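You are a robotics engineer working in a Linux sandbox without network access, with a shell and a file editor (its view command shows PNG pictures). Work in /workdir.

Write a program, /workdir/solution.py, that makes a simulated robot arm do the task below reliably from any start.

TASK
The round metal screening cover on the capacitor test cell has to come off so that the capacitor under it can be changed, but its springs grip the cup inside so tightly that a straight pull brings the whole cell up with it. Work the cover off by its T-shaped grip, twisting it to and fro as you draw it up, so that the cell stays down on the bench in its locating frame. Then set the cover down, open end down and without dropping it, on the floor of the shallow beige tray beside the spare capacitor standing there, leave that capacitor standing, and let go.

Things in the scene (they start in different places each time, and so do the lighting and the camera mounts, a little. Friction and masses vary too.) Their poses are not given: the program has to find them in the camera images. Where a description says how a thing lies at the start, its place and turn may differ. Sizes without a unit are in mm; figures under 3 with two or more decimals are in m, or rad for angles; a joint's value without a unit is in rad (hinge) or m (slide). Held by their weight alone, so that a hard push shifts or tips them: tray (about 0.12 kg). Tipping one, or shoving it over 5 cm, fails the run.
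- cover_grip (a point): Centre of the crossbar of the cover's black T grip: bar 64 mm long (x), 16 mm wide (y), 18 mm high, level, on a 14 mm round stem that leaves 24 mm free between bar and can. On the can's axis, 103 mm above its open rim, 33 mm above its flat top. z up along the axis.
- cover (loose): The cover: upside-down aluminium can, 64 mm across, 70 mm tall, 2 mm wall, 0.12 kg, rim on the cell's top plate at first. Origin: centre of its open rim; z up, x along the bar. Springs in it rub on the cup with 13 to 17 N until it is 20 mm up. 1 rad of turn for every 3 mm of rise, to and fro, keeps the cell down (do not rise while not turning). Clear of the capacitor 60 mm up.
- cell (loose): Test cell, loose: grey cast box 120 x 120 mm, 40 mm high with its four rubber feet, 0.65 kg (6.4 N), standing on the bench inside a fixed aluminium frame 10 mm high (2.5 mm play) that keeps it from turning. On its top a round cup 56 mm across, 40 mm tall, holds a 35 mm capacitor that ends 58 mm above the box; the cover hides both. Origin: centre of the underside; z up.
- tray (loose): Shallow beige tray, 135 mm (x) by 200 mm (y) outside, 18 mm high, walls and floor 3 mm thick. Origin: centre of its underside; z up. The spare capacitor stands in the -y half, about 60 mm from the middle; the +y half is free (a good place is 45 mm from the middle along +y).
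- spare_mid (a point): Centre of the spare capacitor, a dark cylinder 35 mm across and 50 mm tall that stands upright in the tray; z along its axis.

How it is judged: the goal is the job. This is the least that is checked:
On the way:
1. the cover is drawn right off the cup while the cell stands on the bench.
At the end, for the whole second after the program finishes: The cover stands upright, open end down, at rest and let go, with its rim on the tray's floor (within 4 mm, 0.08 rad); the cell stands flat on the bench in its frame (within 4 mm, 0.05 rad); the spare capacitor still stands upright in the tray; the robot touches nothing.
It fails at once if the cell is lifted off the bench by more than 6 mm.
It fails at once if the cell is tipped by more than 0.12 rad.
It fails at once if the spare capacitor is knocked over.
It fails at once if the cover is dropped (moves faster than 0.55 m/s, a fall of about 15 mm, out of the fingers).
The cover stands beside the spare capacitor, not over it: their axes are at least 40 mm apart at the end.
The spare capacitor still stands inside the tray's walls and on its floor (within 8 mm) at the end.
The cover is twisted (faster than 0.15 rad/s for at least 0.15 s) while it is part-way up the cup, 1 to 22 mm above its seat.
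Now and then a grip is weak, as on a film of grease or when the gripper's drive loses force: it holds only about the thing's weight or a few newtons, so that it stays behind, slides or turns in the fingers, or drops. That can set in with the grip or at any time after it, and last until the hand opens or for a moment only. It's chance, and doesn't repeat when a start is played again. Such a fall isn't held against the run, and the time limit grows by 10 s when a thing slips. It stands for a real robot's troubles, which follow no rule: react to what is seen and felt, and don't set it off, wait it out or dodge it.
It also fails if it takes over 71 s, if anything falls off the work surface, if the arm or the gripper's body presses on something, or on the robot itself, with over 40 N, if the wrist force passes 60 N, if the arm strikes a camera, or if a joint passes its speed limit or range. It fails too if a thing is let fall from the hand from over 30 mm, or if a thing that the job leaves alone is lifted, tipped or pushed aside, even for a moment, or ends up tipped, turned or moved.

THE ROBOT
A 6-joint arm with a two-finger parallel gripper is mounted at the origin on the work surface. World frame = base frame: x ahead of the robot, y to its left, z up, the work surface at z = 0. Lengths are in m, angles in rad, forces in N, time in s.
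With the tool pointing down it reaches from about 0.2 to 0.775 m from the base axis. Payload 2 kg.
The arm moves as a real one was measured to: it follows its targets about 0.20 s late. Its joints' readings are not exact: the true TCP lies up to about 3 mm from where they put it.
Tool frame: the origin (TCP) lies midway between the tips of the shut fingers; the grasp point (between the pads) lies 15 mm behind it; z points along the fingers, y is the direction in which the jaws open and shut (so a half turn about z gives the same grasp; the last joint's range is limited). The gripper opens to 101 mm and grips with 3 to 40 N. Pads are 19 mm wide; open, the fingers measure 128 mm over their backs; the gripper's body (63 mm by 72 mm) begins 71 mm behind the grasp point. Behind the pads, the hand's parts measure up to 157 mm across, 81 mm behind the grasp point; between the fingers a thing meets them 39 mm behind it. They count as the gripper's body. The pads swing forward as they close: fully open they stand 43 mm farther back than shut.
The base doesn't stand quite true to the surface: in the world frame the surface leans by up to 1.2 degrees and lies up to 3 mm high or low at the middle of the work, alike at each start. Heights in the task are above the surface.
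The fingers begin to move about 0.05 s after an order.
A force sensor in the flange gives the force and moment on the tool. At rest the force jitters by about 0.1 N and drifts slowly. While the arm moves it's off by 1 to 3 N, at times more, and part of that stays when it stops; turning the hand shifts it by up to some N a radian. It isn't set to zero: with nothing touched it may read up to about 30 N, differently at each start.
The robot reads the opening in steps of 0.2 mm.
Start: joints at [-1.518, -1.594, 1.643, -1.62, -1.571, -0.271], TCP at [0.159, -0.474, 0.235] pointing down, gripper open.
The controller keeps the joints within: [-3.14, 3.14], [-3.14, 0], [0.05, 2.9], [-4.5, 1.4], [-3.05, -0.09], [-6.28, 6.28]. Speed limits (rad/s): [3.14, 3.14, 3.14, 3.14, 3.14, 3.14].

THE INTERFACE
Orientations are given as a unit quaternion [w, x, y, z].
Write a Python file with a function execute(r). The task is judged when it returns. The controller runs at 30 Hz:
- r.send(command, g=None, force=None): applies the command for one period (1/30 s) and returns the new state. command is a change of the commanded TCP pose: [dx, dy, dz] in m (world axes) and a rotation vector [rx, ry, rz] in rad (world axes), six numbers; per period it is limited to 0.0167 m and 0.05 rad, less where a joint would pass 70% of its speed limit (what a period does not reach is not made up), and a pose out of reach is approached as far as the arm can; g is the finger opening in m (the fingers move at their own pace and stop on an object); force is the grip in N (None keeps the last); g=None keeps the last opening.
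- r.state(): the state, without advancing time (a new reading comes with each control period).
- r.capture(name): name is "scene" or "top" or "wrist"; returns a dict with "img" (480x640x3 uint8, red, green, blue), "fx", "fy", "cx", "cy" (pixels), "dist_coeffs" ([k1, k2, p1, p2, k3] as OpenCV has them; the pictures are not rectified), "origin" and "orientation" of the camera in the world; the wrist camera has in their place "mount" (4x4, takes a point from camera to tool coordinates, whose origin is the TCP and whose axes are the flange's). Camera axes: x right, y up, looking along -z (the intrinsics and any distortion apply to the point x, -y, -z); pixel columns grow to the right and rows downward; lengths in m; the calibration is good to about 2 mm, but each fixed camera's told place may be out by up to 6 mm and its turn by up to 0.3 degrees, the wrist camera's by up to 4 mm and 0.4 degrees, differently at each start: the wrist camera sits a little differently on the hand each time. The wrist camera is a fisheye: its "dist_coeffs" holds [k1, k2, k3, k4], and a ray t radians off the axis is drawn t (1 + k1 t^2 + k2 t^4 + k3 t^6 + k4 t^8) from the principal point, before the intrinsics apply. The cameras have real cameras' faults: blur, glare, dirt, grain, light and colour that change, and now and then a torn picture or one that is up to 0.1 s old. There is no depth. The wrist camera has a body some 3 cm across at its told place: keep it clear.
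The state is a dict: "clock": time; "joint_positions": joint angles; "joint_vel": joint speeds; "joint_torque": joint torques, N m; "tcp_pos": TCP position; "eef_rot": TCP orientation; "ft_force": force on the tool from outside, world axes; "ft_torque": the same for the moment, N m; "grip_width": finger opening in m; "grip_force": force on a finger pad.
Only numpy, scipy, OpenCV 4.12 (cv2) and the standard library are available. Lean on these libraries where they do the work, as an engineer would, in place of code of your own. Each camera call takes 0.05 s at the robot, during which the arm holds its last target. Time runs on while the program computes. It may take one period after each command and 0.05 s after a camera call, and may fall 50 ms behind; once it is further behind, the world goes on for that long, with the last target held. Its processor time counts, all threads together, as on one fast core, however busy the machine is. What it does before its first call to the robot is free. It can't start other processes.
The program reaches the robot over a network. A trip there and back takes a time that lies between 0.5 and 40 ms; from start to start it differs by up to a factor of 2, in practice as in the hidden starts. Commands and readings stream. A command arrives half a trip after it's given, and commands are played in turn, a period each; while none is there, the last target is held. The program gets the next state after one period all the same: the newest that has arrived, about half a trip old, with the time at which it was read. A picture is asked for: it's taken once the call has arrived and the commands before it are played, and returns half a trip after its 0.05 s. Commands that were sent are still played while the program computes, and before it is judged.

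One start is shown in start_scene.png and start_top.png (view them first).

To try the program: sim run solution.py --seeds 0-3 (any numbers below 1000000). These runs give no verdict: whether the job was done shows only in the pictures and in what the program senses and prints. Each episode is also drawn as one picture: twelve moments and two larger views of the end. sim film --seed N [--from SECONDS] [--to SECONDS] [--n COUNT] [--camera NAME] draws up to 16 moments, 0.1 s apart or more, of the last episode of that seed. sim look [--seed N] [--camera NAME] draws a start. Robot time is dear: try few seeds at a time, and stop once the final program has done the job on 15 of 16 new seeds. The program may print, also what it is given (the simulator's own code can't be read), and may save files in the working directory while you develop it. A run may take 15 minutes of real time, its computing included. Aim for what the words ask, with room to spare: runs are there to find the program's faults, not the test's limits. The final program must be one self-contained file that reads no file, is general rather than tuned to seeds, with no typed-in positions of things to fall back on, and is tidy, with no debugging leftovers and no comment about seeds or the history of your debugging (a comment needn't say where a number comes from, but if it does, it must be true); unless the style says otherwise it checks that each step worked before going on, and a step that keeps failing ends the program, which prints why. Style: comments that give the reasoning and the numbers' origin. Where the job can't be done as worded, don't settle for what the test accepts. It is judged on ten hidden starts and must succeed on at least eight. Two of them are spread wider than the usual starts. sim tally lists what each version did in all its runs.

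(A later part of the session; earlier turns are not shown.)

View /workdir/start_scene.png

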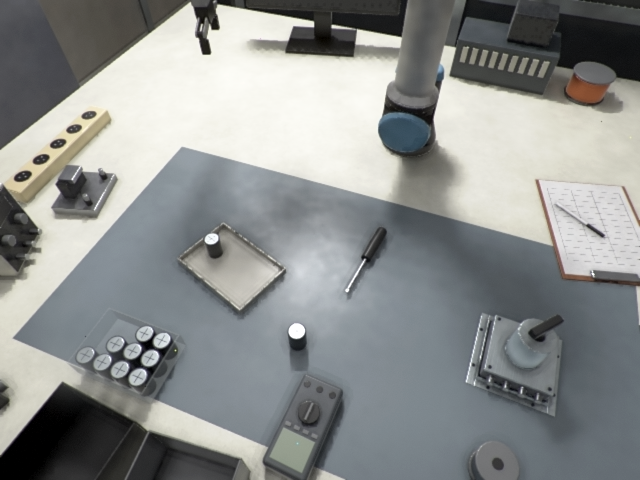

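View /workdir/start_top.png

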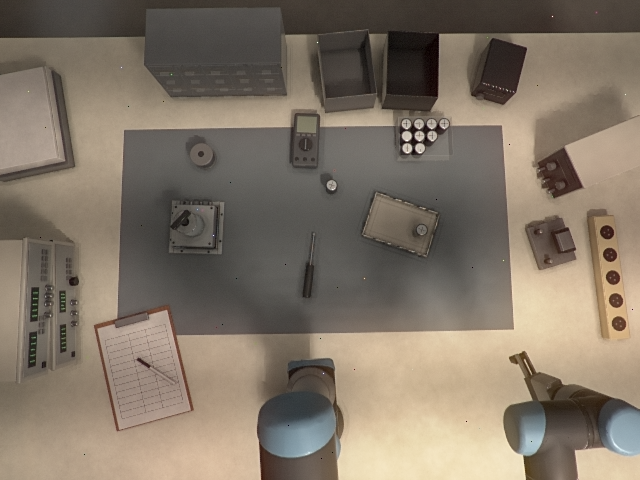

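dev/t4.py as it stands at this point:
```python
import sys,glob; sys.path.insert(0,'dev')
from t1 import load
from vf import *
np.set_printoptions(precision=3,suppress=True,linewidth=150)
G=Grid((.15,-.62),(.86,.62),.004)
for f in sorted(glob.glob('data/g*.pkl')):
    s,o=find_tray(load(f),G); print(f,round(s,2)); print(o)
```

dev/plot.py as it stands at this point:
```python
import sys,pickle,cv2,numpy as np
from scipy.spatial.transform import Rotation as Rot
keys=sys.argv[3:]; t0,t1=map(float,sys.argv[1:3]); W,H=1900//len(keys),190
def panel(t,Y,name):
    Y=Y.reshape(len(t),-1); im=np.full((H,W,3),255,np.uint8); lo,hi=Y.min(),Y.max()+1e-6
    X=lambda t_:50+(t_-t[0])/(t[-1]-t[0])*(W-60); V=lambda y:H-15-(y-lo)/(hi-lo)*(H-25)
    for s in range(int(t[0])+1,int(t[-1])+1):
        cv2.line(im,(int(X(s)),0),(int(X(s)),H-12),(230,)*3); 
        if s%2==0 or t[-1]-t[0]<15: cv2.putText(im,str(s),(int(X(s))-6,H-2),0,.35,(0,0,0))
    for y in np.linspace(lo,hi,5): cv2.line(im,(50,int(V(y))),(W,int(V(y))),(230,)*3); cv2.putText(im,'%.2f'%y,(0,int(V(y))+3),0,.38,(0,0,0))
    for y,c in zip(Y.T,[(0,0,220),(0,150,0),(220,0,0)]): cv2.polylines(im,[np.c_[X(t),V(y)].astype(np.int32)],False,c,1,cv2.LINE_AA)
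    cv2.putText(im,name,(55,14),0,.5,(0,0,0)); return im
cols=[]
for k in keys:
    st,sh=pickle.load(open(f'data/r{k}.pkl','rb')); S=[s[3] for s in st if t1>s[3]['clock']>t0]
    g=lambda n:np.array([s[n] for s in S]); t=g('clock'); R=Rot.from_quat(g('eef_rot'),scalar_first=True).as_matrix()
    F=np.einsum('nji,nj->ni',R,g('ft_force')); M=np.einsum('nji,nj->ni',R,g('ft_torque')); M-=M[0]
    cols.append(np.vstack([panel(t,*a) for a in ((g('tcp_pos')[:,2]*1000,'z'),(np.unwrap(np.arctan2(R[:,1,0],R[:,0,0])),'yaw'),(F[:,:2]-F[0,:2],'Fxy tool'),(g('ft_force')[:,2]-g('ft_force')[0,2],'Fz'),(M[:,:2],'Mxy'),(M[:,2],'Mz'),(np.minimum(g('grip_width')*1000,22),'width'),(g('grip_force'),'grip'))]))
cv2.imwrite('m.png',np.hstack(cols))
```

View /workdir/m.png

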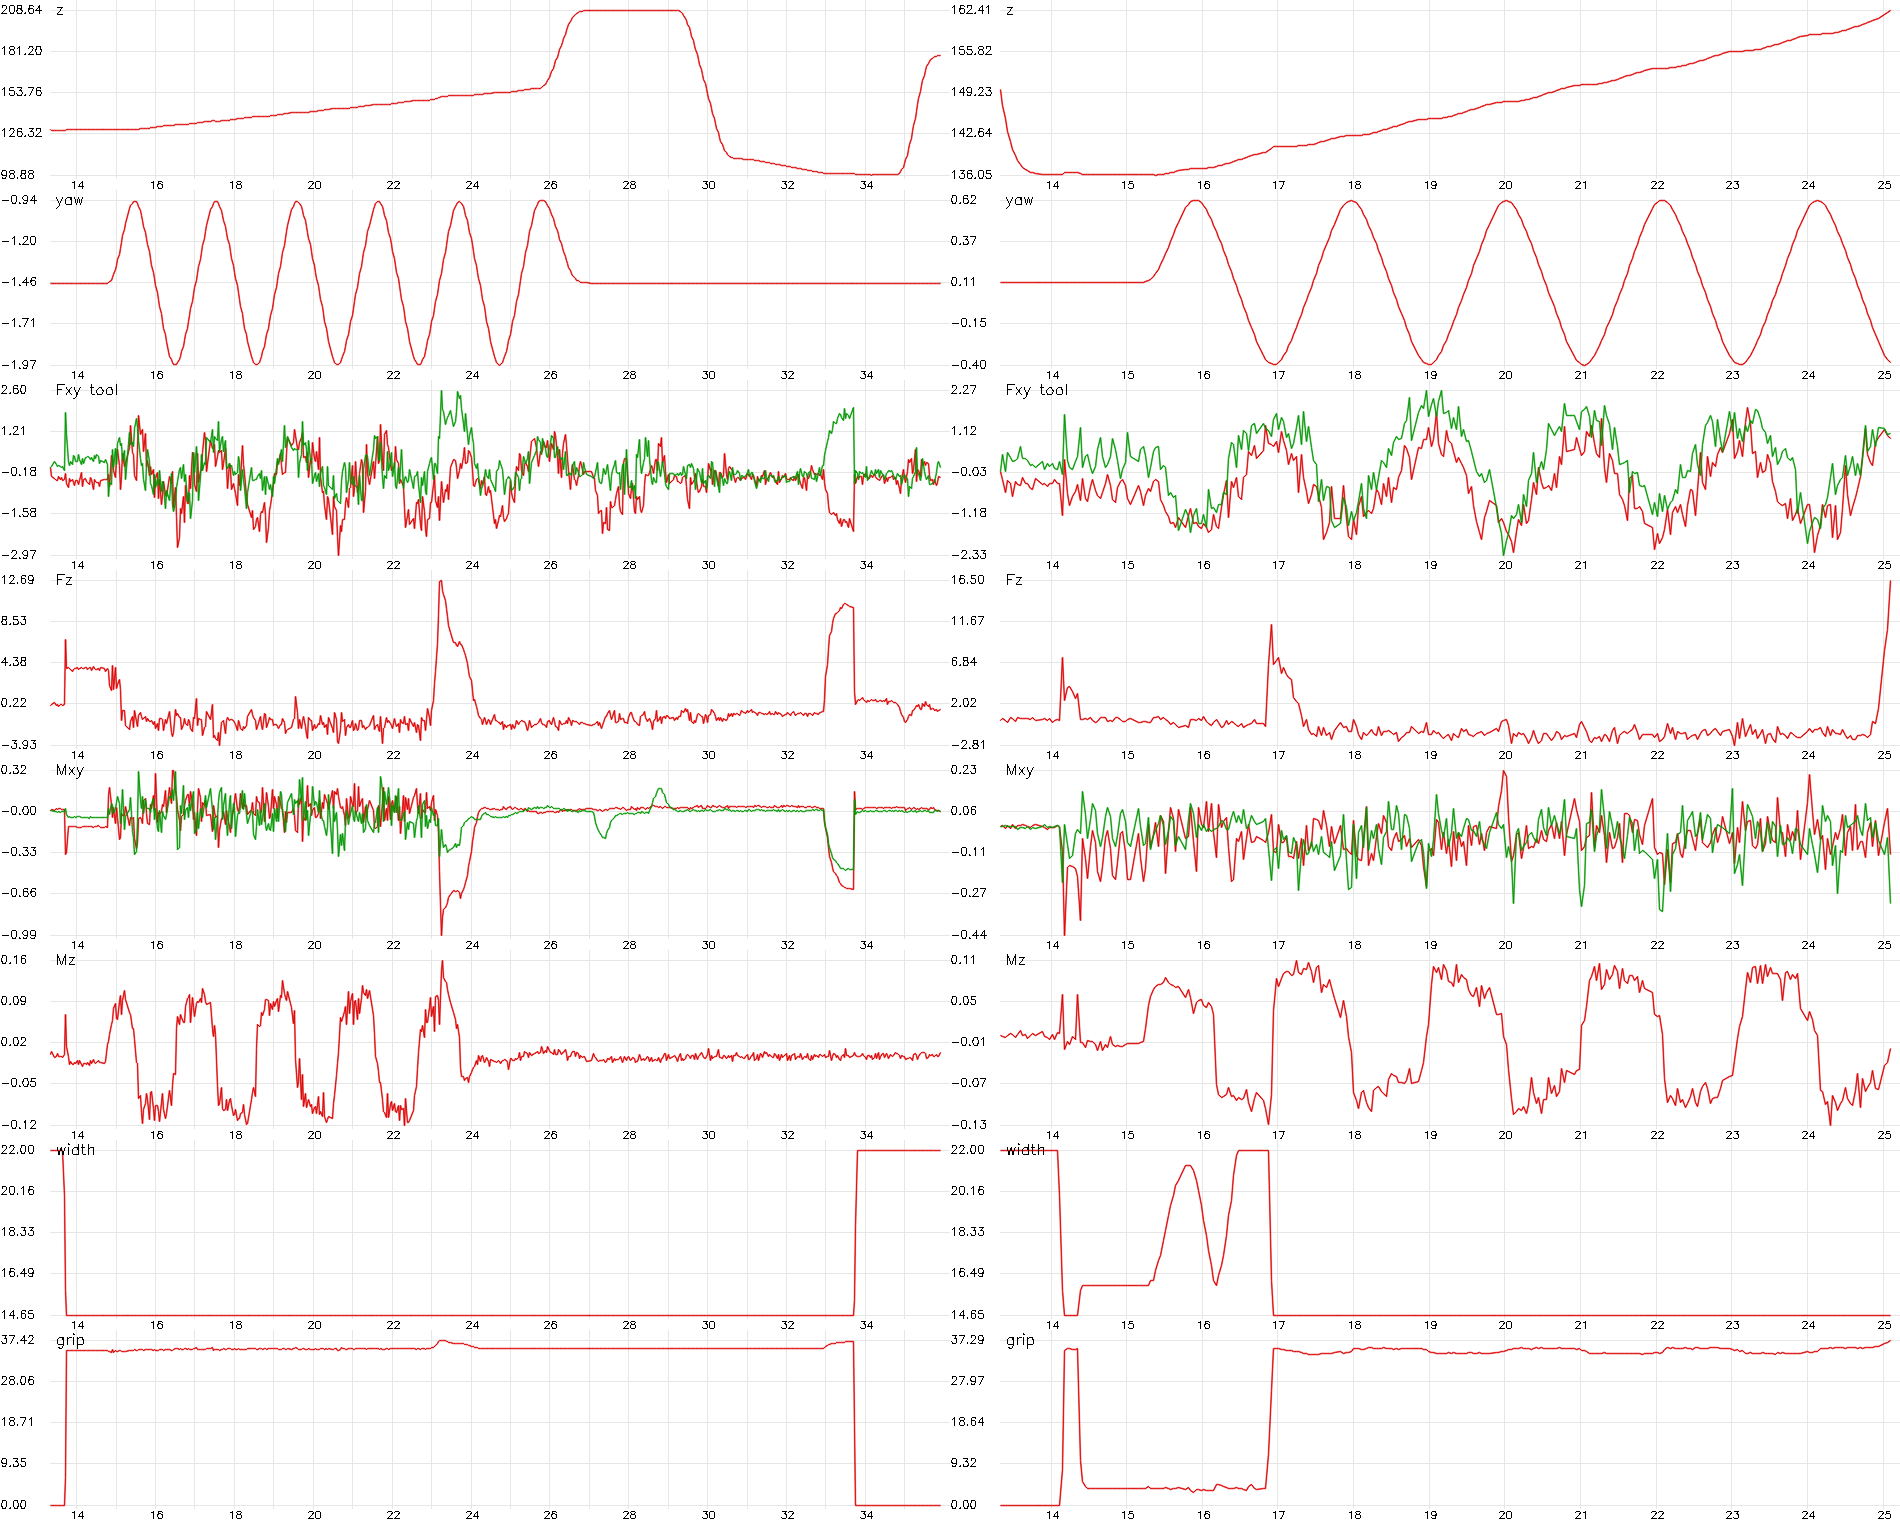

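```bash
cd /workdir; cat > solution.py <<'E'
"""Twist the screening cover off the test cell and stand it in the tray.

1. The two fixed cameras find the cell and the tray, to about a centimetre.
2. The wrist camera measures the tray and the spare capacitor, to choose a clear spot.
3. It then measures the T grip from three sides. The hand has to turn about the cover's own
   axis, and only views from opposite sides cancel the error of the camera's mount.
4. The cover is twisted to and fro as it rises, until the drag of the springs is gone.
5. It is carried over, lowered until the floor is felt, let go and looked at.

The grip is watched throughout. After a slip the cover is let go where it is supported,
measured again and gripped afresh.

Units are m, rad, N and s. A pose is [x, y, yaw] for the tray and [x, y, z, yaw] for the bar.
"""
import copy
import itertools

import cv2
import numpy as np
from scipy.ndimage import map_coordinates
from scipy.optimize import least_squares
from scipy.spatial.transform import Rotation

# Sizes given in the task.
BAR = np.array([0.064, 0.016, 0.018])
BAR_Z = 0.103                    # centre of the bar above the cover's rim
CAN_RADIUS, CAN_TOP = 0.032, 0.033   # the can's top lies this far below the bar's centre
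CELL, CELL_HEIGHT = np.array([0.120, 0.120]), 0.040
TRAY, TRAY_HEIGHT, TRAY_WALL = np.array([0.135, 0.200]), 0.018, 0.003
SPARE_RADIUS, SPARE_HEIGHT = 0.0175, 0.050
SPRING_TRAVEL = 0.020            # the springs rub until the cover is this far up
CLEAR_RISE = 0.060               # here the rim clears the cell's capacitor
COVER_WEIGHT = 1.2
MAX_LEAN = np.radians(1.2)       # of the bench in the world frame
REACH = 0.775

# Sizes read from camera pictures.
FRAME = np.array([0.153, 0.153])  # outside of the cell's locating frame
BAR_ROUNDING = 0.005             # the edge radius that best fits the bar's silhouette
EDGE_BIAS = 0.0004               # the silhouette is seen this much inside the true outline
COLLAR_RADIUS = 0.013            # takes in the dark collar at the foot of the stem

# Hand.
PERIOD = 1 / 30
WIDE_OPEN = 0.101
AJAR = 0.045                     # 14 mm free on each side of the bar
GRIP_FORCE = 40.0                # the most there is; the pads then report about 35 N
GRIP_DEPTH = 0.017               # TCP below the bar's centre: the whole bar is on the pads,
                                 # and the fingertips are still 16 mm above the can
FULL_SAG = GRIP_DEPTH + BAR[2] / 2   # the bar leaves the fingertips after sliding this far
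MAX_SAG = 0.005                  # more than this counts as a slip

# Motion. The controller allows 0.5 m/s, 1.5 rad/s and 2.2 rad/s at a joint.
SPEED, TURN_SPEED, JOINT_SPEED = 0.35, 1.35, 1.8
TOUCH_SPEED = 0.008              # the 0.2 s lag overshoots 1.6 mm, at about 10 N/mm measured
TRAVEL_Z = 0.24                  # the bar stands 0.15 high, and open fingers end above the TCP
SWING = 0.55                     # half a stroke; a small angle keeps a centring error harmless
RISE_PER_RAD = 0.0028            # the task allows 0.003
ATTEMPTS = 4


class Failure(Exception):
    """The job cannot go on."""


class Slip(Exception):
    """The grip did not hold, or did not take."""


def rotation(quaternion):
    return Rotation.from_quat(quaternion, scalar_first=True).as_matrix()


def rot_z(angle):
    c, s = np.cos(angle), np.sin(angle)
    return np.array([[c, -s, 0], [s, c, 0], [0, 0, 1.0]])


def nearest(angle, to, period=np.pi):
    """The angle, plus a whole number of periods, that is closest to another."""
    return to + (angle - to + period / 2) % period - period / 2


def bearing(point):
    return np.arctan2(point[1], point[0])


def on_plane(pose, xy):
    """World xy of points given in the frame of an [x, y, yaw] pose."""
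    return pose[:2] + xy @ rot_z(pose[2])[:2, :2].T


# ------------------------------------------------------------------------------ cameras

class View:
    """A picture, and the projection of world points into it."""

    def __init__(self, robot, name, frames=3):
        # The median of three frames rejects a torn or a stale one.
        shots = [robot.capture(name) for _ in range(frames)]
        shot = shots[-1]
        self.img = shot["img"]
        if frames == 3:
            a, b, c = (s["img"] for s in shots)
            self.img = np.maximum(np.minimum(a, b), np.minimum(np.maximum(a, b), c))
        self.focal = np.array([shot["fx"], shot["fy"]])
        self.centre = np.array([shot["cx"], shot["cy"]])
        self.dist = np.asarray(shot["dist_coeffs"], float)
        self.on_wrist = "mount" in shot
        if self.on_wrist:
            state, mount = robot.state(), np.asarray(shot["mount"])
            self.tcp, self.tool = np.array(state["tcp_pos"]), rotation(state["eef_rot"])
            self.origin, self.axes = self.tcp + self.tool @ mount[:3, 3], self.tool @ mount[:3, :3]
        else:
            self.origin, self.axes = np.asarray(shot["origin"]), rotation(shot["orientation"])

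    def remounted(self, error):
        """This wrist view with its mount shifted (tool axes) and turned (camera axes)."""
        view = copy.copy(self)
        view.origin = self.origin + self.tool @ error[:3]
        view.axes = self.axes @ cv2.Rodrigues(error[3:])[0]
        return view

    def project(self, points):
        rays = ((points - self.origin) @ self.axes * [1, -1, -1]).reshape(-1, 1, 3)
        zero = np.zeros(3)
        if self.on_wrist:
            flat = cv2.fisheye.projectPoints(rays, zero, zero, np.eye(3), self.dist)[0]
        else:
            flat = cv2.projectPoints(rays, zero, zero, np.eye(3), self.dist)[0]
        return flat.reshape(*points.shape[:-1], 2) * self.focal + self.centre


class Grid:
    """A level grid of points around an [x, y, yaw] pose, on which pictures become plans.

    A thing has its true size and place in the plan taken at its own height, so outlines can
    be matched there by plain correlation.
    """

    def __init__(self, pose, half_size, step):
        self.step = step
        axes = [np.arange(-round(h / step), round(h / step) + 1) * step for h in half_size]
        self.local = np.stack(np.meshgrid(*axes), -1)
        self.xy = on_plane(np.asarray(pose), self.local)

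    def plan(self, view, z):
        """Log colours, so that differences do not depend on how bright the light is."""
        pixels = view.project(np.dstack([self.xy, np.full(self.xy.shape[:2], z)]))
        img = cv2.remap(view.img, pixels.astype(np.float32), None, cv2.INTER_LINEAR,
                        borderMode=cv2.BORDER_REPLICATE)
        return np.log(img.astype(np.float32) + 10)

    def edges(self, view, z):
        """Cosine and sine of twice the edge normal's angle, fading out below the grain.

        Doubling the angle drops the edge's sign, which glare on metal often reverses.
        """
        plan = cv2.GaussianBlur(self.plan(view, z), (0, 0), 0.7)
        gx, gy = (cv2.Sobel(plan, -1, *d, scale=1 / 8) for d in ((1, 0), (0, 1)))
        norm = (gx * gx + gy * gy).mean(-1) + 0.025 ** 2
        return (gx * gx - gy * gy).mean(-1) / norm, (2 * gx * gy).mean(-1) / norm

    def _kernel_axes(self, radius, yaw=0.0):
        n = int(radius / self.step) + 3
        x, y = np.meshgrid(*[np.arange(-n, n + 1, dtype=np.float32) * self.step] * 2)
        return np.cos(yaw) * x + np.sin(yaw) * y, np.cos(yaw) * y - np.sin(yaw) * x

    def _ridge(self, distance):
        return np.exp(-0.5 * (distance / self.step) ** 2)

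    def rectangle(self, edges, size, yaw):
        """How well a rectangle's outline fits at each point, up to 1."""
        u, v = self._kernel_axes(np.hypot(*size) / 2, yaw)
        du, dv = abs(u) - size[0] / 2, abs(v) - size[1] / 2
        kernel = self._ridge(du) * (dv < 0) - self._ridge(dv) * (du < 0)
        along = np.cos(2 * yaw) * edges[0] + np.sin(2 * yaw) * edges[1]
        return cv2.filter2D(along.astype(np.float32), -1, kernel / abs(kernel).sum())

    def circle(self, edges, radius):
        """How well a circle fits at each point, up to 1."""
        u, v = self._kernel_axes(radius)
        ring, angle = self._ridge(np.hypot(u, v) - radius), 2 * np.arctan2(v, u)
        return sum(cv2.filter2D(e, -1, ring * f(angle) / ring.sum())
                   for e, f in zip(edges, (np.cos, np.sin)))

    def dark_bar(self, grey, yaw):
        """By how much a bar-sized patch is darker than the darkest of its four flanks."""
        u, v = self._kernel_axes(0.05, yaw)

        def mean(length, width, du=0.0, dv=0.0):
            box = (np.clip((length / 2 - abs(u - du)) / self.step + 0.5, 0, 1)
                   * np.clip((width / 2 - abs(v - dv)) / self.step + 0.5, 0, 1))
            return cv2.filter2D(grey, -1, box / box.sum())

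        # The flanks stand off, since an oblique view widens the bar by its height.
        flanks = [f for s in (1, -1) for f in (mean(0.058, 0.008, dv=s * 0.019),
                                               mean(0.008, 0.014, du=s * 0.042))]
        return np.min(flanks, 0) - mean(0.058, 0.014)


def peak(score):
    return np.unravel_index(np.argmax(score), score.shape)


def loosely(score):
    """Widen the peaks by a cell, as the cameras' calibrations disagree by some millimetres."""
    return cv2.dilate(score, np.ones((3, 3), np.uint8))


def find_cell_and_tray(views):
    """Rough xy of the cover on its cell, and rough pose of the tray, anywhere within reach."""
    grid = Grid([0.5, 0, 0], (0.36, 0.64), 0.004)
    in_reach = np.linalg.norm(grid.xy, axis=-1) < REACH + 0.03

    def outline(size, z, yaws):
        edges = [grid.edges(view, z) for view in views]
        return np.array([np.mean([loosely(grid.rectangle(e, size, yaw)) for e in edges], 0)
                         for yaw in yaws]) * in_reach

    # The true tray scores about 0.7 and other things at most about 0.5.
    yaws = np.arange(36) * np.pi / 36
    score = outline(TRAY - TRAY_WALL, TRAY_HEIGHT - TRAY_WALL, yaws)
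    if score.max() < 0.5:
        raise Failure("the fixed cameras do not show the tray")
    turn, *where = peak(score)
    tray = np.r_[grid.xy[tuple(where)], yaws[turn]]

    # The cell is a square in a square with a dark bar above it that both cameras see in the
    # same place. The bar's share is capped, so that no black clutter wins on that alone.
    # The true cell scores 0.7 or more and other things at most about 0.5.
    yaws = np.arange(24) * np.pi / 48
    squares = (outline(CELL, CELL_HEIGHT, yaws) + outline(FRAME, 0.003, yaws)).max(0) / 2
    greys = [grid.plan(view, CELL_HEIGHT + BAR_Z).mean(-1) for view in views]
    bar = np.max([np.min([loosely(grid.dark_bar(g, yaw)) for g in greys], 0)
                  for yaw in np.arange(16) * np.pi / 16], 0)
    score = (squares + np.clip(bar, 0, 0.35)) * (np.linalg.norm(grid.xy - tray[:2], axis=-1) > 0.12)
    if score.max() < 0.5:
        raise Failure("the fixed cameras do not show the cell")
    return grid.xy[peak(score)], tray


def fit_tray(view, rough):
    """The tray's pose as one camera sees it, and the score of that fit."""
    grid = Grid(rough, TRAY / 2 + 0.04, 0.002)
    edges = grid.edges(view, TRAY_HEIGHT - TRAY_WALL)
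    close = np.linalg.norm(grid.local, axis=-1) < 0.03
    turns = np.linspace(-0.12, 0.12, 13)
    score = np.array([grid.rectangle(edges, TRAY - TRAY_WALL, t) * close for t in turns])
    turn, *where = peak(score)
    return np.r_[grid.xy[tuple(where)], rough[2] + turns[turn]], score.max()


def find_spare(views, trays):
    """The spare capacitor's xy in the tray's frame, and its score.

    Each camera measures from its own fit of the tray, so calibration errors drop out. One
    camera may take the capacitor's foot for its top, but only the top agrees in all of them.
    """
    grids = [Grid(tray, TRAY / 2 + 0.02, 0.002) for tray in trays]
    score = np.mean([loosely(g.circle(g.edges(view, TRAY_WALL + SPARE_HEIGHT), SPARE_RADIUS))
                     for g, view in zip(grids, views)], 0)
    local = grids[0].local
    score = cv2.blur(score, (3, 3)) * (abs(local) < TRAY / 2 - SPARE_RADIUS).all(-1)
    return local[peak(score)], score.max()


def clearest_spot(spare):
    """The place in the tray's frame with most room round the can, and that room."""
    local = Grid([0, 0, 0], TRAY / 2, 0.002).local
    to_walls = (TRAY / 2 - TRAY_WALL - abs(local)).min(-1)
    to_spare = np.linalg.norm(local - spare, axis=-1) - SPARE_RADIUS
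    room = np.minimum(to_walls, to_spare) - CAN_RADIUS
    # Among equals, prefer the long centre line and distance from the capacitor.
    best = peak(room - 0.2 * abs(local[..., 0]) + 0.01 * to_spare)
    return local[best], room[best]


# ------------------------------------------------------------ the bar in the wrist camera
# Only the black bar keeps its outline in every light; the can's edge is often lost in glare.

BAR_CORE = np.array(list(itertools.product((-1, 1), repeat=3))) * (BAR / 2 - BAR_ROUNDING)
STEM = np.array([[COLLAR_RADIUS * np.cos(a), COLLAR_RADIUS * np.sin(a), z]
                 for a in np.arange(12) * np.pi / 6 for z in (-CAN_TOP, -0.02)])


def on_bar(pose, points):
    return pose[:3] + points @ rot_z(pose[3]).T


def silhouette(view, pose):
    """Samples of the bar's outline, except where it merges with the stem.

    The bar is a smaller box grown by the edge radius. Returns the points on that box, the
    outward normals in the picture, the outline's pixels and the radius in pixels.
    """
    corners = view.project(on_bar(pose, BAR_CORE))
    hull = cv2.convexHull(corners.astype(np.float32), returnPoints=False)[:, 0]
    points, normals = [], []
    for a, b in zip(hull, np.roll(hull, -1)):
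        side = corners[b] - corners[a]
        normal = np.array([side[1], -side[0]]) / np.linalg.norm(side)
        normal *= np.sign(normal @ (corners[a] - corners.mean(0)))
        # The short sides are sampled more densely: they alone fix the place along the bar.
        long_side = BAR_CORE[a, 0] != BAR_CORE[b, 0]
        count = int(np.linalg.norm(side) / (3.5 if long_side else 1.2)) + 1
        points += [BAR_CORE[a] + (i + 0.5) / count * (BAR_CORE[b] - BAR_CORE[a])
                   for i in range(count)]
        normals += [normal] * count
    points, normals = np.array(points), np.array(normals)
    world = on_bar(pose, points)
    radius = (BAR_ROUNDING - EDGE_BIAS) * view.focal[0] / np.linalg.norm(world - view.origin, axis=1)
    pixels = view.project(world) + normals * radius[:, None]
    stem = cv2.convexHull(view.project(pose[:3] + STEM).astype(np.float32))
    free = np.array([cv2.pointPolygonTest(stem, tuple(p), False) < 0 for p in pixels + 2 * normals])
    return points[free], normals[free], pixels[free], radius[free]


def gradient_directions(view, blur):
    """Unit vectors from dark to bright, fading out where the picture is flat."""
    grey = np.log(cv2.cvtColor(view.img, cv2.COLOR_RGB2GRAY).astype(np.float32) + 10)
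    grey = cv2.GaussianBlur(grey, (0, 0), blur)
    gx, gy = (cv2.Sobel(grey, -1, *d, scale=1 / 8) for d in ((1, 0), (0, 1)))
    return np.dstack([gx, gy]) / (cv2.magnitude(gx, gy) + 0.02)[..., None]


def seek_bar(view, near):
    """Slide the silhouette over the picture at every yaw. Returns a pose and its score."""
    reach, border = 50, 400      # pixels; the reach is 25 mm at the measuring height
    field = np.pad(gradient_directions(view, 1.8), ((border, border), (border, border), (0, 0)))
    best = (-1.0, 0.0, (0, 0))
    for yaw in np.arange(60) * np.pi / 60:
        _, normals, pixels, _ = silhouette(view, np.r_[near, yaw])
        match = sum(field[v - reach:v + reach + 1:2, u - reach:u + reach + 1:2] @ n
                    for (u, v), n in zip(np.round(pixels).astype(int) + border,
                                         normals.astype(np.float32)))
        _, score, _, where = cv2.minMaxLoc(match / len(normals))
        best = max(best, (score, yaw, where))
    score, yaw, where = best
    target = view.project(near) + 2 * np.array(where) - reach
    xy = least_squares(lambda p: view.project(np.r_[p, near[2]]) - target, near[:2]).x
    return np.r_[xy, near[2], yaw], score


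def bar_edges(view, pose, reach):
    """The steepest dark-to-bright step within reach (pixels) of each silhouette sample."""
    points, normals, pixels, radius = silhouette(view, pose)
    grey = cv2.GaussianBlur(view.img[..., 1].astype(np.float32), (0, 0), 0.8)
    steps = np.arange(-reach - 1, reach + 1.01, 0.5)
    lines = pixels[:, None] + steps[:, None] * normals[:, None]
    profile = map_coordinates(grey, [lines[..., 1], lines[..., 0]], order=1, mode="nearest")
    slope = profile[:, 2:] - profile[:, :-2]
    top = slope[:, 1:-1].argmax(1) + 1
    before, at, after = (slope[np.arange(len(top)), top + d] for d in (-1, 0, 1))
    offset = steps[top + 1] + 0.25 * (before - after) / np.minimum(before - 2 * at + after, -1e-6)
    found = (at > 2) & (at >= before) & (at >= after)
    targets = pixels + normals * (offset - radius)[:, None]
    return points[found], normals[found], targets[found], len(found)


def fit_bar(views, starts):
    """Fit the bar's pose and the mount's error to all views at once.

    Returns both, and the share of the outline that lies within 1.5 pixels of an edge.
    """
    start = np.r_[starts[-1], np.zeros(6)]
    # Spreads of the priors; the mount's are about half the task's bounds of 4 mm and 0.4 deg.
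    spread = np.r_[0.02, 0.02, 0.008, 0.3, [0.002] * 3, [0.004] * 3]
    edges = [bar_edges(view, pose, 5) for view, pose in zip(views, starts)]

    def misfit(x):
        return np.concatenate([
            ((view.remounted(x[4:]).project(on_bar(x, points)) - targets) * normals).sum(1)
            for view, (points, normals, targets, _) in zip(views, edges)])

    def cost(x, scale):
        # Cauchy loss on the edges only. Neighbouring samples err together, hence the 0.3.
        e = misfit(x)
        return np.r_[0.3 * scale * np.sign(e) * np.sqrt(np.log1p((e / scale) ** 2)),
                     (x - start) / spread]

    x = least_squares(cost, start, x_scale=spread, max_nfev=12, args=(10.0,)).x
    for reach in (4, 3, 3):
        edges = [bar_edges(view.remounted(x[4:]), x[:4], reach) for view in views]
        x = least_squares(cost, x, x_scale=spread, max_nfev=12, args=(reach / 3,)).x
    return x[:4], x[4:], np.sum(abs(misfit(x)) < 1.5) / sum(e[3] for e in edges)


def bar_sag(view):
    """How far the held bar sits below its proper place between the pads.

    Both its ends show between the fingers, and they shift about a pixel per millimetre.
    """
    field = gradient_directions(view, 1.2)
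    sags = np.arange(-0.008, FULL_SAG, 0.001)
    scores = []
    for sag in sags:
        pose = np.r_[view.tcp + [0, 0, GRIP_DEPTH - sag], bearing(view.tool[:, 0])]
        _, normals, pixels, _ = silhouette(view, pose)
        ends = abs(normals[:, 1]) > 0.8
        u, v = np.round(pixels[ends]).astype(int).T
        scores.append((field[v, u] * normals[ends]).sum(1).mean())
    return sags[np.argmax(scores)]


# ---------------------------------------------------------------------------------- arm

def ramped(duration, ramp):
    """Shares of a move for each period: a steady speed with ramps of so many periods."""
    steps = np.convolve(np.ones(int(duration / PERIOD) + 1), np.ones(ramp))
    return np.cumsum(steps) / steps.sum()


class Arm:
    """Keeps the commanded pose, with the hand pointing down, and sends changes to it."""

    def __init__(self, robot):
        self.robot = robot
        self.state = robot.state()
        self.yaw = 0.0
        self._adopt_reading()

    def _adopt_reading(self):
        self.pos = np.array(self.state["tcp_pos"])
        self.axes = rotation(self.state["eef_rot"])
        self.yaw = nearest(bearing(self.axes[:, 0]), self.yaw, 2 * np.pi)

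    @property
    def lift_force(self):
        """Upward force on the hand, with the sensor's unknown offset."""
        return self.state["ft_force"][2]

    def step(self, pos, yaw, opening=None):
        axes = rot_z(yaw) @ np.diag([1.0, -1, -1])
        turn = Rotation.from_matrix(axes @ self.axes.T).as_rotvec()
        self.state = self.robot.send(np.r_[pos - self.pos, turn], g=opening, force=GRIP_FORCE)
        self.pos, self.yaw, self.axes = np.array(pos), yaw, axes

    def hold(self, duration, check=None):
        """Stand still. Returns the mean upward force and the mean moment about z."""
        readings = []
        for _ in range(round(duration / PERIOD)):
            self.step(self.pos, self.yaw)
            readings.append((self.lift_force, self.state["ft_torque"][2]))
            if check:
                check()
        return np.mean(readings, 0)

    def move(self, pos, yaw=None, speed=SPEED, check=None):
        """Move along an arc about the base, which keeps clear of it and bounds joint speeds."""
        yaw = self.yaw if yaw is None else yaw
        start, goal = (np.array([np.hypot(*p[:2]), bearing(p), p[2], a])
                       for p, a in ((self.pos, self.yaw), (pos, yaw)))
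        out, swing, up, turn = goal - start
        length = np.linalg.norm([out, swing * max(start[0], goal[0]), up])
        duration = max(length / speed, abs(turn) / TURN_SPEED,
                       max(abs(swing), abs(turn - swing)) / JOINT_SPEED)
        for share in ramped(duration, 9):
            radius, angle, z, hand = start + share * (goal - start)
            self.step(np.array([radius * np.cos(angle), radius * np.sin(angle), z]), hand)
            if check:
                check()

    def move_z(self, z, speed=SPEED, check=None):
        self.move(np.r_[self.pos[:2], z], speed=speed, check=check)

    def go(self, pos, yaw=None):
        """Move through free space and come to rest there."""
        yaw = self.yaw if yaw is None else yaw
        for _ in range(3):
            self.move(pos, yaw)
            for _ in range(30):
                self.hold(PERIOD)
                turn = Rotation.from_matrix(rotation(self.state["eef_rot"]) @ self.axes.T)
                if np.linalg.norm(self.state["tcp_pos"] - pos) < 4e-4 and turn.magnitude() < 4e-3:
                    return
            # The controller has cut some steps short, and it does not make them up.
            self._adopt_reading()
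        raise Failure(f"the arm cannot reach {np.round(pos, 3)}")

    def open(self, opening):
        for _ in range(60):
            self.step(self.pos, self.yaw, opening)
            if abs(self.state["grip_width"] - opening) < 0.004:
                return
        raise Failure("the fingers do not open")


# ---------------------------------------------------------------------------------- job

class Job:
    def __init__(self, robot):
        self.robot = robot
        self.arm = Arm(robot)
        self.mount_error = np.zeros(6)
        self.seat = None             # the bar's pose with the cover right down on the cup
        self.tray = None
        self.spot = None             # where the cover is to stand, in the tray's frame
        self.on_cup = True           # whether the cover is still on or straight above the cup
        self.depth = 0.0             # bar_sag just after gripping, mostly its own bias
        self.sag = 0.0               # how far the bar has slid down since
        self.weak_periods = 0

    def run(self):
        fixed = [View(self.robot, name) for name in ("top", "scene")]
        cell, self.tray = find_cell_and_tray(fixed)
        self.choose_spot(fixed)
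        near = np.r_[cell, CELL_HEIGHT + BAR_Z]
        for _ in range(ATTEMPTS):
            bar = self.measure_bar(near)
            if self.seat is None:
                self.seat = bar
            self.on_cup = np.linalg.norm(bar[:2] - self.seat[:2]) < 0.015
            try:
                self.transfer(bar)
                return
            except Slip as slip:
                print(f"At {self.arm.state['clock']:.1f} s {slip}; gripping afresh.")
                near = self.put_back() if self.on_cup else self.find_fallen_cover()
        raise Failure(f"the cover slipped in each of {ATTEMPTS} attempts")

    def transfer(self, bar):
        zero = self.grip(bar)
        if self.on_cup:
            self.work_off(bar, *zero)
        self.lift()
        self.carry_and_set_down(bar)

    # Looking.

    def look_from(self, xy, z, yaw=None):
        self.arm.go(np.r_[xy, z], yaw)
        return View(self.robot, "wrist")

    def look_down_on(self, xy):
        """A wrist view from travel height, with the camera on the side away from the base."""
        if self.arm.pos[2] < TRAVEL_Z - 0.01:
            self.arm.move_z(TRAVEL_Z)
        # Stopping 30 mm short puts the place in the middle of the area the hand leaves free.
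        radius = min(np.linalg.norm(xy) - 0.03, REACH - 0.04)
        return self.look_from(xy / np.linalg.norm(xy) * radius, TRAVEL_Z, bearing(xy))

    def measure_tray(self):
        for _ in range(3):
            view = self.look_down_on(self.tray[:2]).remounted(self.mount_error)
            tray, score = fit_tray(view, self.tray)
            if score > 0.3:
                self.tray = tray
                return view
        raise Failure("the wrist camera does not show the tray")

    def choose_spot(self, fixed):
        wrist = self.measure_tray()
        trays = [fit_tray(view, self.tray)[0] for view in fixed] + [self.tray]
        spare, score = find_spare(fixed + [wrist], trays)
        if score < 0.35:
            raise Failure("the spare capacitor is not seen in the tray")
        self.spot, room = clearest_spot(spare)
        if room < 0.006:
            raise Failure("there is no room for the cover beside the spare capacitor")

    def measure_bar(self, near):
        """The bar's pose from three views a quarter turn apart, the last in line with it."""
        arm = self.arm
        for _ in range(3):
            # The wide open fingers stay out of the picture of the bar, and 70 mm above it.
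            height = near[2] + 0.037
            if np.linalg.norm(arm.pos[:2] - near[:2]) > 0.03:
                arm.move_z(TRAVEL_Z)
                arm.move(np.r_[near[:2], TRAVEL_Z], bearing(near))
            pose, score = seek_bar(self.look_from(near[:2], height), near)
            if score < 0.45:         # a bar in clear view scores 0.7 or more
                continue
            near, first = pose[:3], nearest(pose[3], arm.yaw)
            way = 1 if first < bearing(near) else -1     # the way that unwinds the last joint
            views = [self.look_from(near[:2], height, first + way * i * np.pi / 2) for i in range(3)]
            starts = [seek_bar(view, near)[0] for view in views]
            for start in starts:
                start[3] = nearest(start[3], arm.yaw)
            pose, mount_error, share = fit_bar(views, starts)
            if share > 0.55:         # a good fit has about 0.9
                self.mount_error = mount_error
                return pose
            near = pose[:3]
        raise Failure("the cover's grip is not seen standing upright where it should be")

    def read_sag(self):
        """One frame is enough at speed: the held bar stands still in the picture."""
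        return bar_sag(View(self.robot, "wrist", frames=1).remounted(self.mount_error))

    def steady_sag(self):
        return np.median([self.read_sag() for _ in range(3)])

    # Feeling.

    def has_bar(self):
        return self.arm.state["grip_width"] > 0.011      # on the bar it reads 15 to 16 mm

    def check_held(self):
        if not self.has_bar():
            raise Slip("the cover left the fingers")

    def check_firm(self):
        """A weak drive shows in the pad force, or in the bar prising the fingers apart."""
        self.check_held()
        state = self.arm.state
        weak = state["grip_force"] < GRIP_FORCE / 2 or state["grip_width"] > BAR[1] + 0.003
        self.weak_periods = self.weak_periods + 1 if weak else 0
        if self.weak_periods >= 3:
            raise Slip("the grip went weak")

    def touch_down(self, lowest):
        """Lower the cover until it is carried from below. Returns whether that happened."""
        arm = self.arm
        arm.hold(0.2, self.check_held)
        recent = [arm.hold(0.2, self.check_held)[0]] * 20
        while arm.pos[2] > lowest:
            arm.step(arm.pos - [0, 0, TOUCH_SPEED * PERIOD], arm.yaw)
            self.check_held()
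            # The sensor's offset wanders, so compare with the last half second or so.
            free = np.median(recent[-20:-4])
            recent.append(arm.lift_force)
            if arm.lift_force > free + 2.0:
                contact = arm.state["tcp_pos"][2]
                # The lagging arm presses on by itself, so a real contact grows.
                if arm.hold(4 * PERIOD)[0] > free + 3.0:
                    arm.move_z(contact)
                    return True
        return False

    # Acting.

    def grip(self, bar):
        """Close on the middle of the bar. Returns the force and moment read with no load."""
        arm = self.arm
        arm.step(arm.pos, arm.yaw, AJAR)
        arm.go(np.r_[bar[:2], arm.pos[2]], bar[3])
        arm.open(AJAR)
        free = arm.lift_force
        self.sag, self.weak_periods = 0.0, 0

        def check_way():
            if arm.lift_force > free + 10:
                arm.move_z(arm.state["tcp_pos"][2] + 0.03)
                raise Slip("the fingers met something on the way down")

        arm.move_z(bar[2] - GRIP_DEPTH, 0.08, check_way)
        arm.hold(0.3, check_way)
        zero = arm.hold(0.2, check_way)
        arm.step(arm.pos, arm.yaw, 0.0)
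        arm.hold(0.6)
        arm.hold(0.1, self.check_firm)
        self.depth = self.steady_sag()
        return zero

    def stroke(self, to_yaw, rising):
        """One twist. Returns the mean upward force and moment over its faster part."""
        arm = self.arm
        pos, from_yaw = arm.pos, arm.yaw
        angle = abs(to_yaw - from_yaw)
        readings = []
        for share in ramped(angle / TURN_SPEED, 5):
            # No rise in the first 0.15 rad, while the cell turns through its play in the
            # frame and the springs do not yet slide, nor as the hand comes to a stop.
            sliding = np.clip(share * angle - 0.15, 0, angle - 0.2)
            arm.step(pos + [0, 0, rising * RISE_PER_RAD * sliding],
                     from_yaw + share * (to_yaw - from_yaw))
            self.check_firm()
            readings.append((arm.lift_force, arm.state["ft_torque"][2]))
        return np.mean(readings[len(readings) // 2:], 0)     # the arm lags the commands

    def rise(self):
        """How far the hand has come up from where it would hold the seated cover."""
        return self.arm.pos[2] + GRIP_DEPTH - self.seat[2]

    def work_off(self, bar, force_zero, moment_zero):
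        """Twist and rise until the springs are felt to have let go."""
        way, rising, last_moment, last_sag = 1, True, None, 0.0
        for _ in range(24):          # about ten strokes are needed
            force, moment = self.stroke(bar[3] + way * SWING, rising)
            # Two pictures in a row must agree, since glare can mislead in one of them.
            sag = self.read_sag() - self.depth
            self.sag, last_sag = min(sag, last_sag), sag
            if self.sag > MAX_SAG:
                raise Slip("the bar slid down between the pads")
            # The springs drag with about 0.1 N m as measured. The change from the stroke
            # before is a second test that does not depend on the sensor's offset.
            drag = -way * (moment - moment_zero)
            if last_moment is not None and self.rise() > SPRING_TRAVEL + 0.002:
                if abs(moment - last_moment) < 0.04 or (
                        abs(drag) < 0.025 and self.rise() - sag > SPRING_TRAVEL + 0.005):
                    return
            if self.rise() > SPRING_TRAVEL + 0.018:
                self.sag = self.rise() - SPRING_TRAVEL
                raise Slip("the springs still drag, so the cover has stayed behind")
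            # A pull near the cell's 6.4 N means that it is coming up too. A stroke without
            # rise lets it sink back, after which the hand bears the cover's weight at most.
            if not rising:
                force_zero = force + COVER_WEIGHT
            rising = force_zero - force < COVER_WEIGHT + 4.0
            way, last_moment = -way, moment
        raise Failure("the cover does not come off the cup")

    def lift(self):
        """Lift clear of the cell's capacitor, and make sure the cover has come along."""
        self.arm.move_z(self.seat[2] - GRIP_DEPTH + CLEAR_RISE + 0.018, 0.10,
                        self.check_firm if self.on_cup else self.check_held)
        self.arm.hold(0.1, self.check_held)
        self.sag = self.steady_sag() - self.depth
        if self.on_cup and self.sag > MAX_SAG + 0.003:
            raise Slip("the bar slid down between the pads")
        self.on_cup = False

    def carry_and_set_down(self, bar):
        # From here on the tray is the nearest safe place, so a weak grip is no reason to stop.
        arm = self.arm
        spot = on_plane(self.tray, self.spot)
        arm.move(np.r_[spot, arm.pos[2]], speed=0.28, check=self.check_held)
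        arm.hold(0.1, self.check_held)
        sag = max(self.steady_sag() - self.depth, 0.0)
        # The floor's height follows from the seat's, but for the bench's lean over the way
        # between them and the errors of the arm and of the measured bar.
        standing = self.seat[2] - CELL_HEIGHT + TRAY_WALL
        doubt = MAX_LEAN * np.linalg.norm(spot - self.seat[:2]) + 0.006
        arm.move_z(standing - GRIP_DEPTH + sag + doubt, 0.10, self.check_held)
        # A weak grip may slide without a clear force, until the fingertips meet the can.
        if not self.touch_down(standing - CAN_TOP - doubt):
            raise Failure("the tray's floor was not felt")
        standing = arm.pos[2] + GRIP_DEPTH - sag
        arm.open(AJAR)
        arm.step(arm.pos, arm.yaw, WIDE_OPEN)
        view = self.look_from(spot, standing + 0.05).remounted(self.mount_error)
        bar, score = seek_bar(view, np.r_[spot, standing])
        if score < 0.45 or np.linalg.norm(bar[:2] - spot) > 0.012:
            raise Slip("the cover is not seen where it was set down")

    # Recovering from a slip.

    def put_back(self):
        """Leave the cover on the cup. Returns where its bar should then be."""
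        arm = self.arm
        seated = self.seat[2] - GRIP_DEPTH
        if self.has_bar() and self.rise() - self.sag > SPRING_TRAVEL + 0.003:
            # It is off the springs and would fall, so first rest it on the cup's lip.
            try:
                self.sag = max(self.steady_sag() - self.depth, 0.0)
                lip = seated + self.sag + SPRING_TRAVEL
                arm.move_z(min(arm.pos[2], lip + 0.010), 0.10, self.check_held)
                self.touch_down(lip - 0.003)
            except Slip:
                pass                 # it has fallen onto the cup by itself
        sag = self.sag if self.has_bar() else FULL_SAG
        arm.hold(0.2)
        arm.open(WIDE_OPEN)
        return self.seat[:3] + [0, 0, np.clip(self.rise() - sag, 0, SPRING_TRAVEL + 0.002)]

    def find_fallen_cover(self):
        """Search below the hand for the bar of an upright cover, on the bench or the cell."""
        lost = np.array(self.arm.state["tcp_pos"][:2])
        self.arm.open(WIDE_OPEN)
        view = self.look_down_on(lost).remounted(self.mount_error)
        # A search covers about 35 mm each way from this height.
        places = [np.r_[lost + offset, self.seat[2] - CELL_HEIGHT]
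                  for offset in itertools.product((-0.06, 0, 0.06), repeat=2)]
        if np.linalg.norm(lost - self.seat[:2]) < 0.1:
            places.append(self.seat[:3] + [0, 0, SPRING_TRAVEL])
        bar, score = max((seek_bar(view, place) for place in places), key=lambda found: found[1])
        if score < 0.5:
            raise Failure("the cover fell and is not seen standing upright")
        if np.linalg.norm(bar[:2] - self.tray[:2]) < 0.16:
            self.measure_tray()      # the fall may have pushed it
        return bar[:3]


def execute(r):
    try:
        Job(r).run()
        print("Done: the cover stands in the tray.")
    except Failure as failure:
        print(f"Stopped: {failure}.")
E
cat > dev/replay.py <<'E'
import sys,pickle,glob,time; sys.path.insert(0,'/workdir')
import solution as S, numpy as np, cv2
np.set_printoptions(precision=3,suppress=True,linewidth=170)
class Fake:
    def __init__(s,shots,state=None): s.shots=list(shots); s.st=state
    def capture(s,n): return s.shots.pop(0)
    def state(s): return s.st
def wview(e): return S.View(Fake([e[1]],e[2]),'wrist',1)
def fixed(sh): return [S.View(Fake([c for n,c,_ in sh if n==m][:3]),m) for m in ('top','scene')]
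E
cat > dev/t5.py <<'E'
from replay import *
for f in sorted(glob.glob('data/g*.pkl')):
    d=pickle.load(open(f,'rb')); vs=[S.View(Fake(d[n]),n) for n in ('top','scene')]
    t=time.time(); c,tr=S.find_cell_and_tray(vs); t=time.time()-t
    T=[S.fit_tray(v,tr) for v in vs]; sp=S.find_spare(vs,[x[0] for x in T]); print(c,tr,round(t,1),[round(x[1],2) for x in T],sp,S.clearest_spot(sp[0]))
for k,m in (('4005024',[1.82,-.76,.09,1.6,.55,-.07]),('3829247',[.96,2.07,1.29,1.08,-1.56,.12])):
    st,sh=pickle.load(open(f'data/r{k}.pkl','rb')); vs=fixed(sh); w=[e for e in sh if e[0]=='wrist']; m=np.array(m)/1000
    c,tr=S.find_cell_and_tray(vs); vs.append(wview(w[0]))
    T=[S.fit_tray(v,tr) for v in vs]; print(T,S.find_spare(vs,[x[0] for x in T]))
    W=[wview(e) for e in w[1:4]]; t=time.time(); P=[S.seek_bar(v,np.r_[c,.143]) for v in W]; print(P,time.time()-t)
    P=[p[0] for p in P]
    for p in P: p[3]=S.nearest(p[3],P[-1][3])
    t=time.time(); print(S.fit_bar(W,P),time.time()-t)
    t=time.time(); print([round(S.bar_sag(wview(e).remounted(m))*1000) for e in w[6:]],(time.time()-t)/len(w[6:]))
    for e in w[:1]:
      v=wview(e); print('false',np.array([S.seek_bar(v,np.r_[v.tcp[:2]+o,.105])[1] for o in S.itertools.product((-.06,0,.06,.18),repeat=2)]))
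E
PYTHONPATH=dev python3 dev/t5.py
```

```text
Traceback (most recent call last):
  File "/workdir/dev/t5.py", line 1, in <module>
    from replay import *
  File "/workdir/dev/replay.py", line 2, in <module>
    import solution as S, numpy as np, cv2
  File "/workdir/solution.py", line 18, in <module>
    import cv2
ModuleNotFoundError: No module named 'cv2'
```

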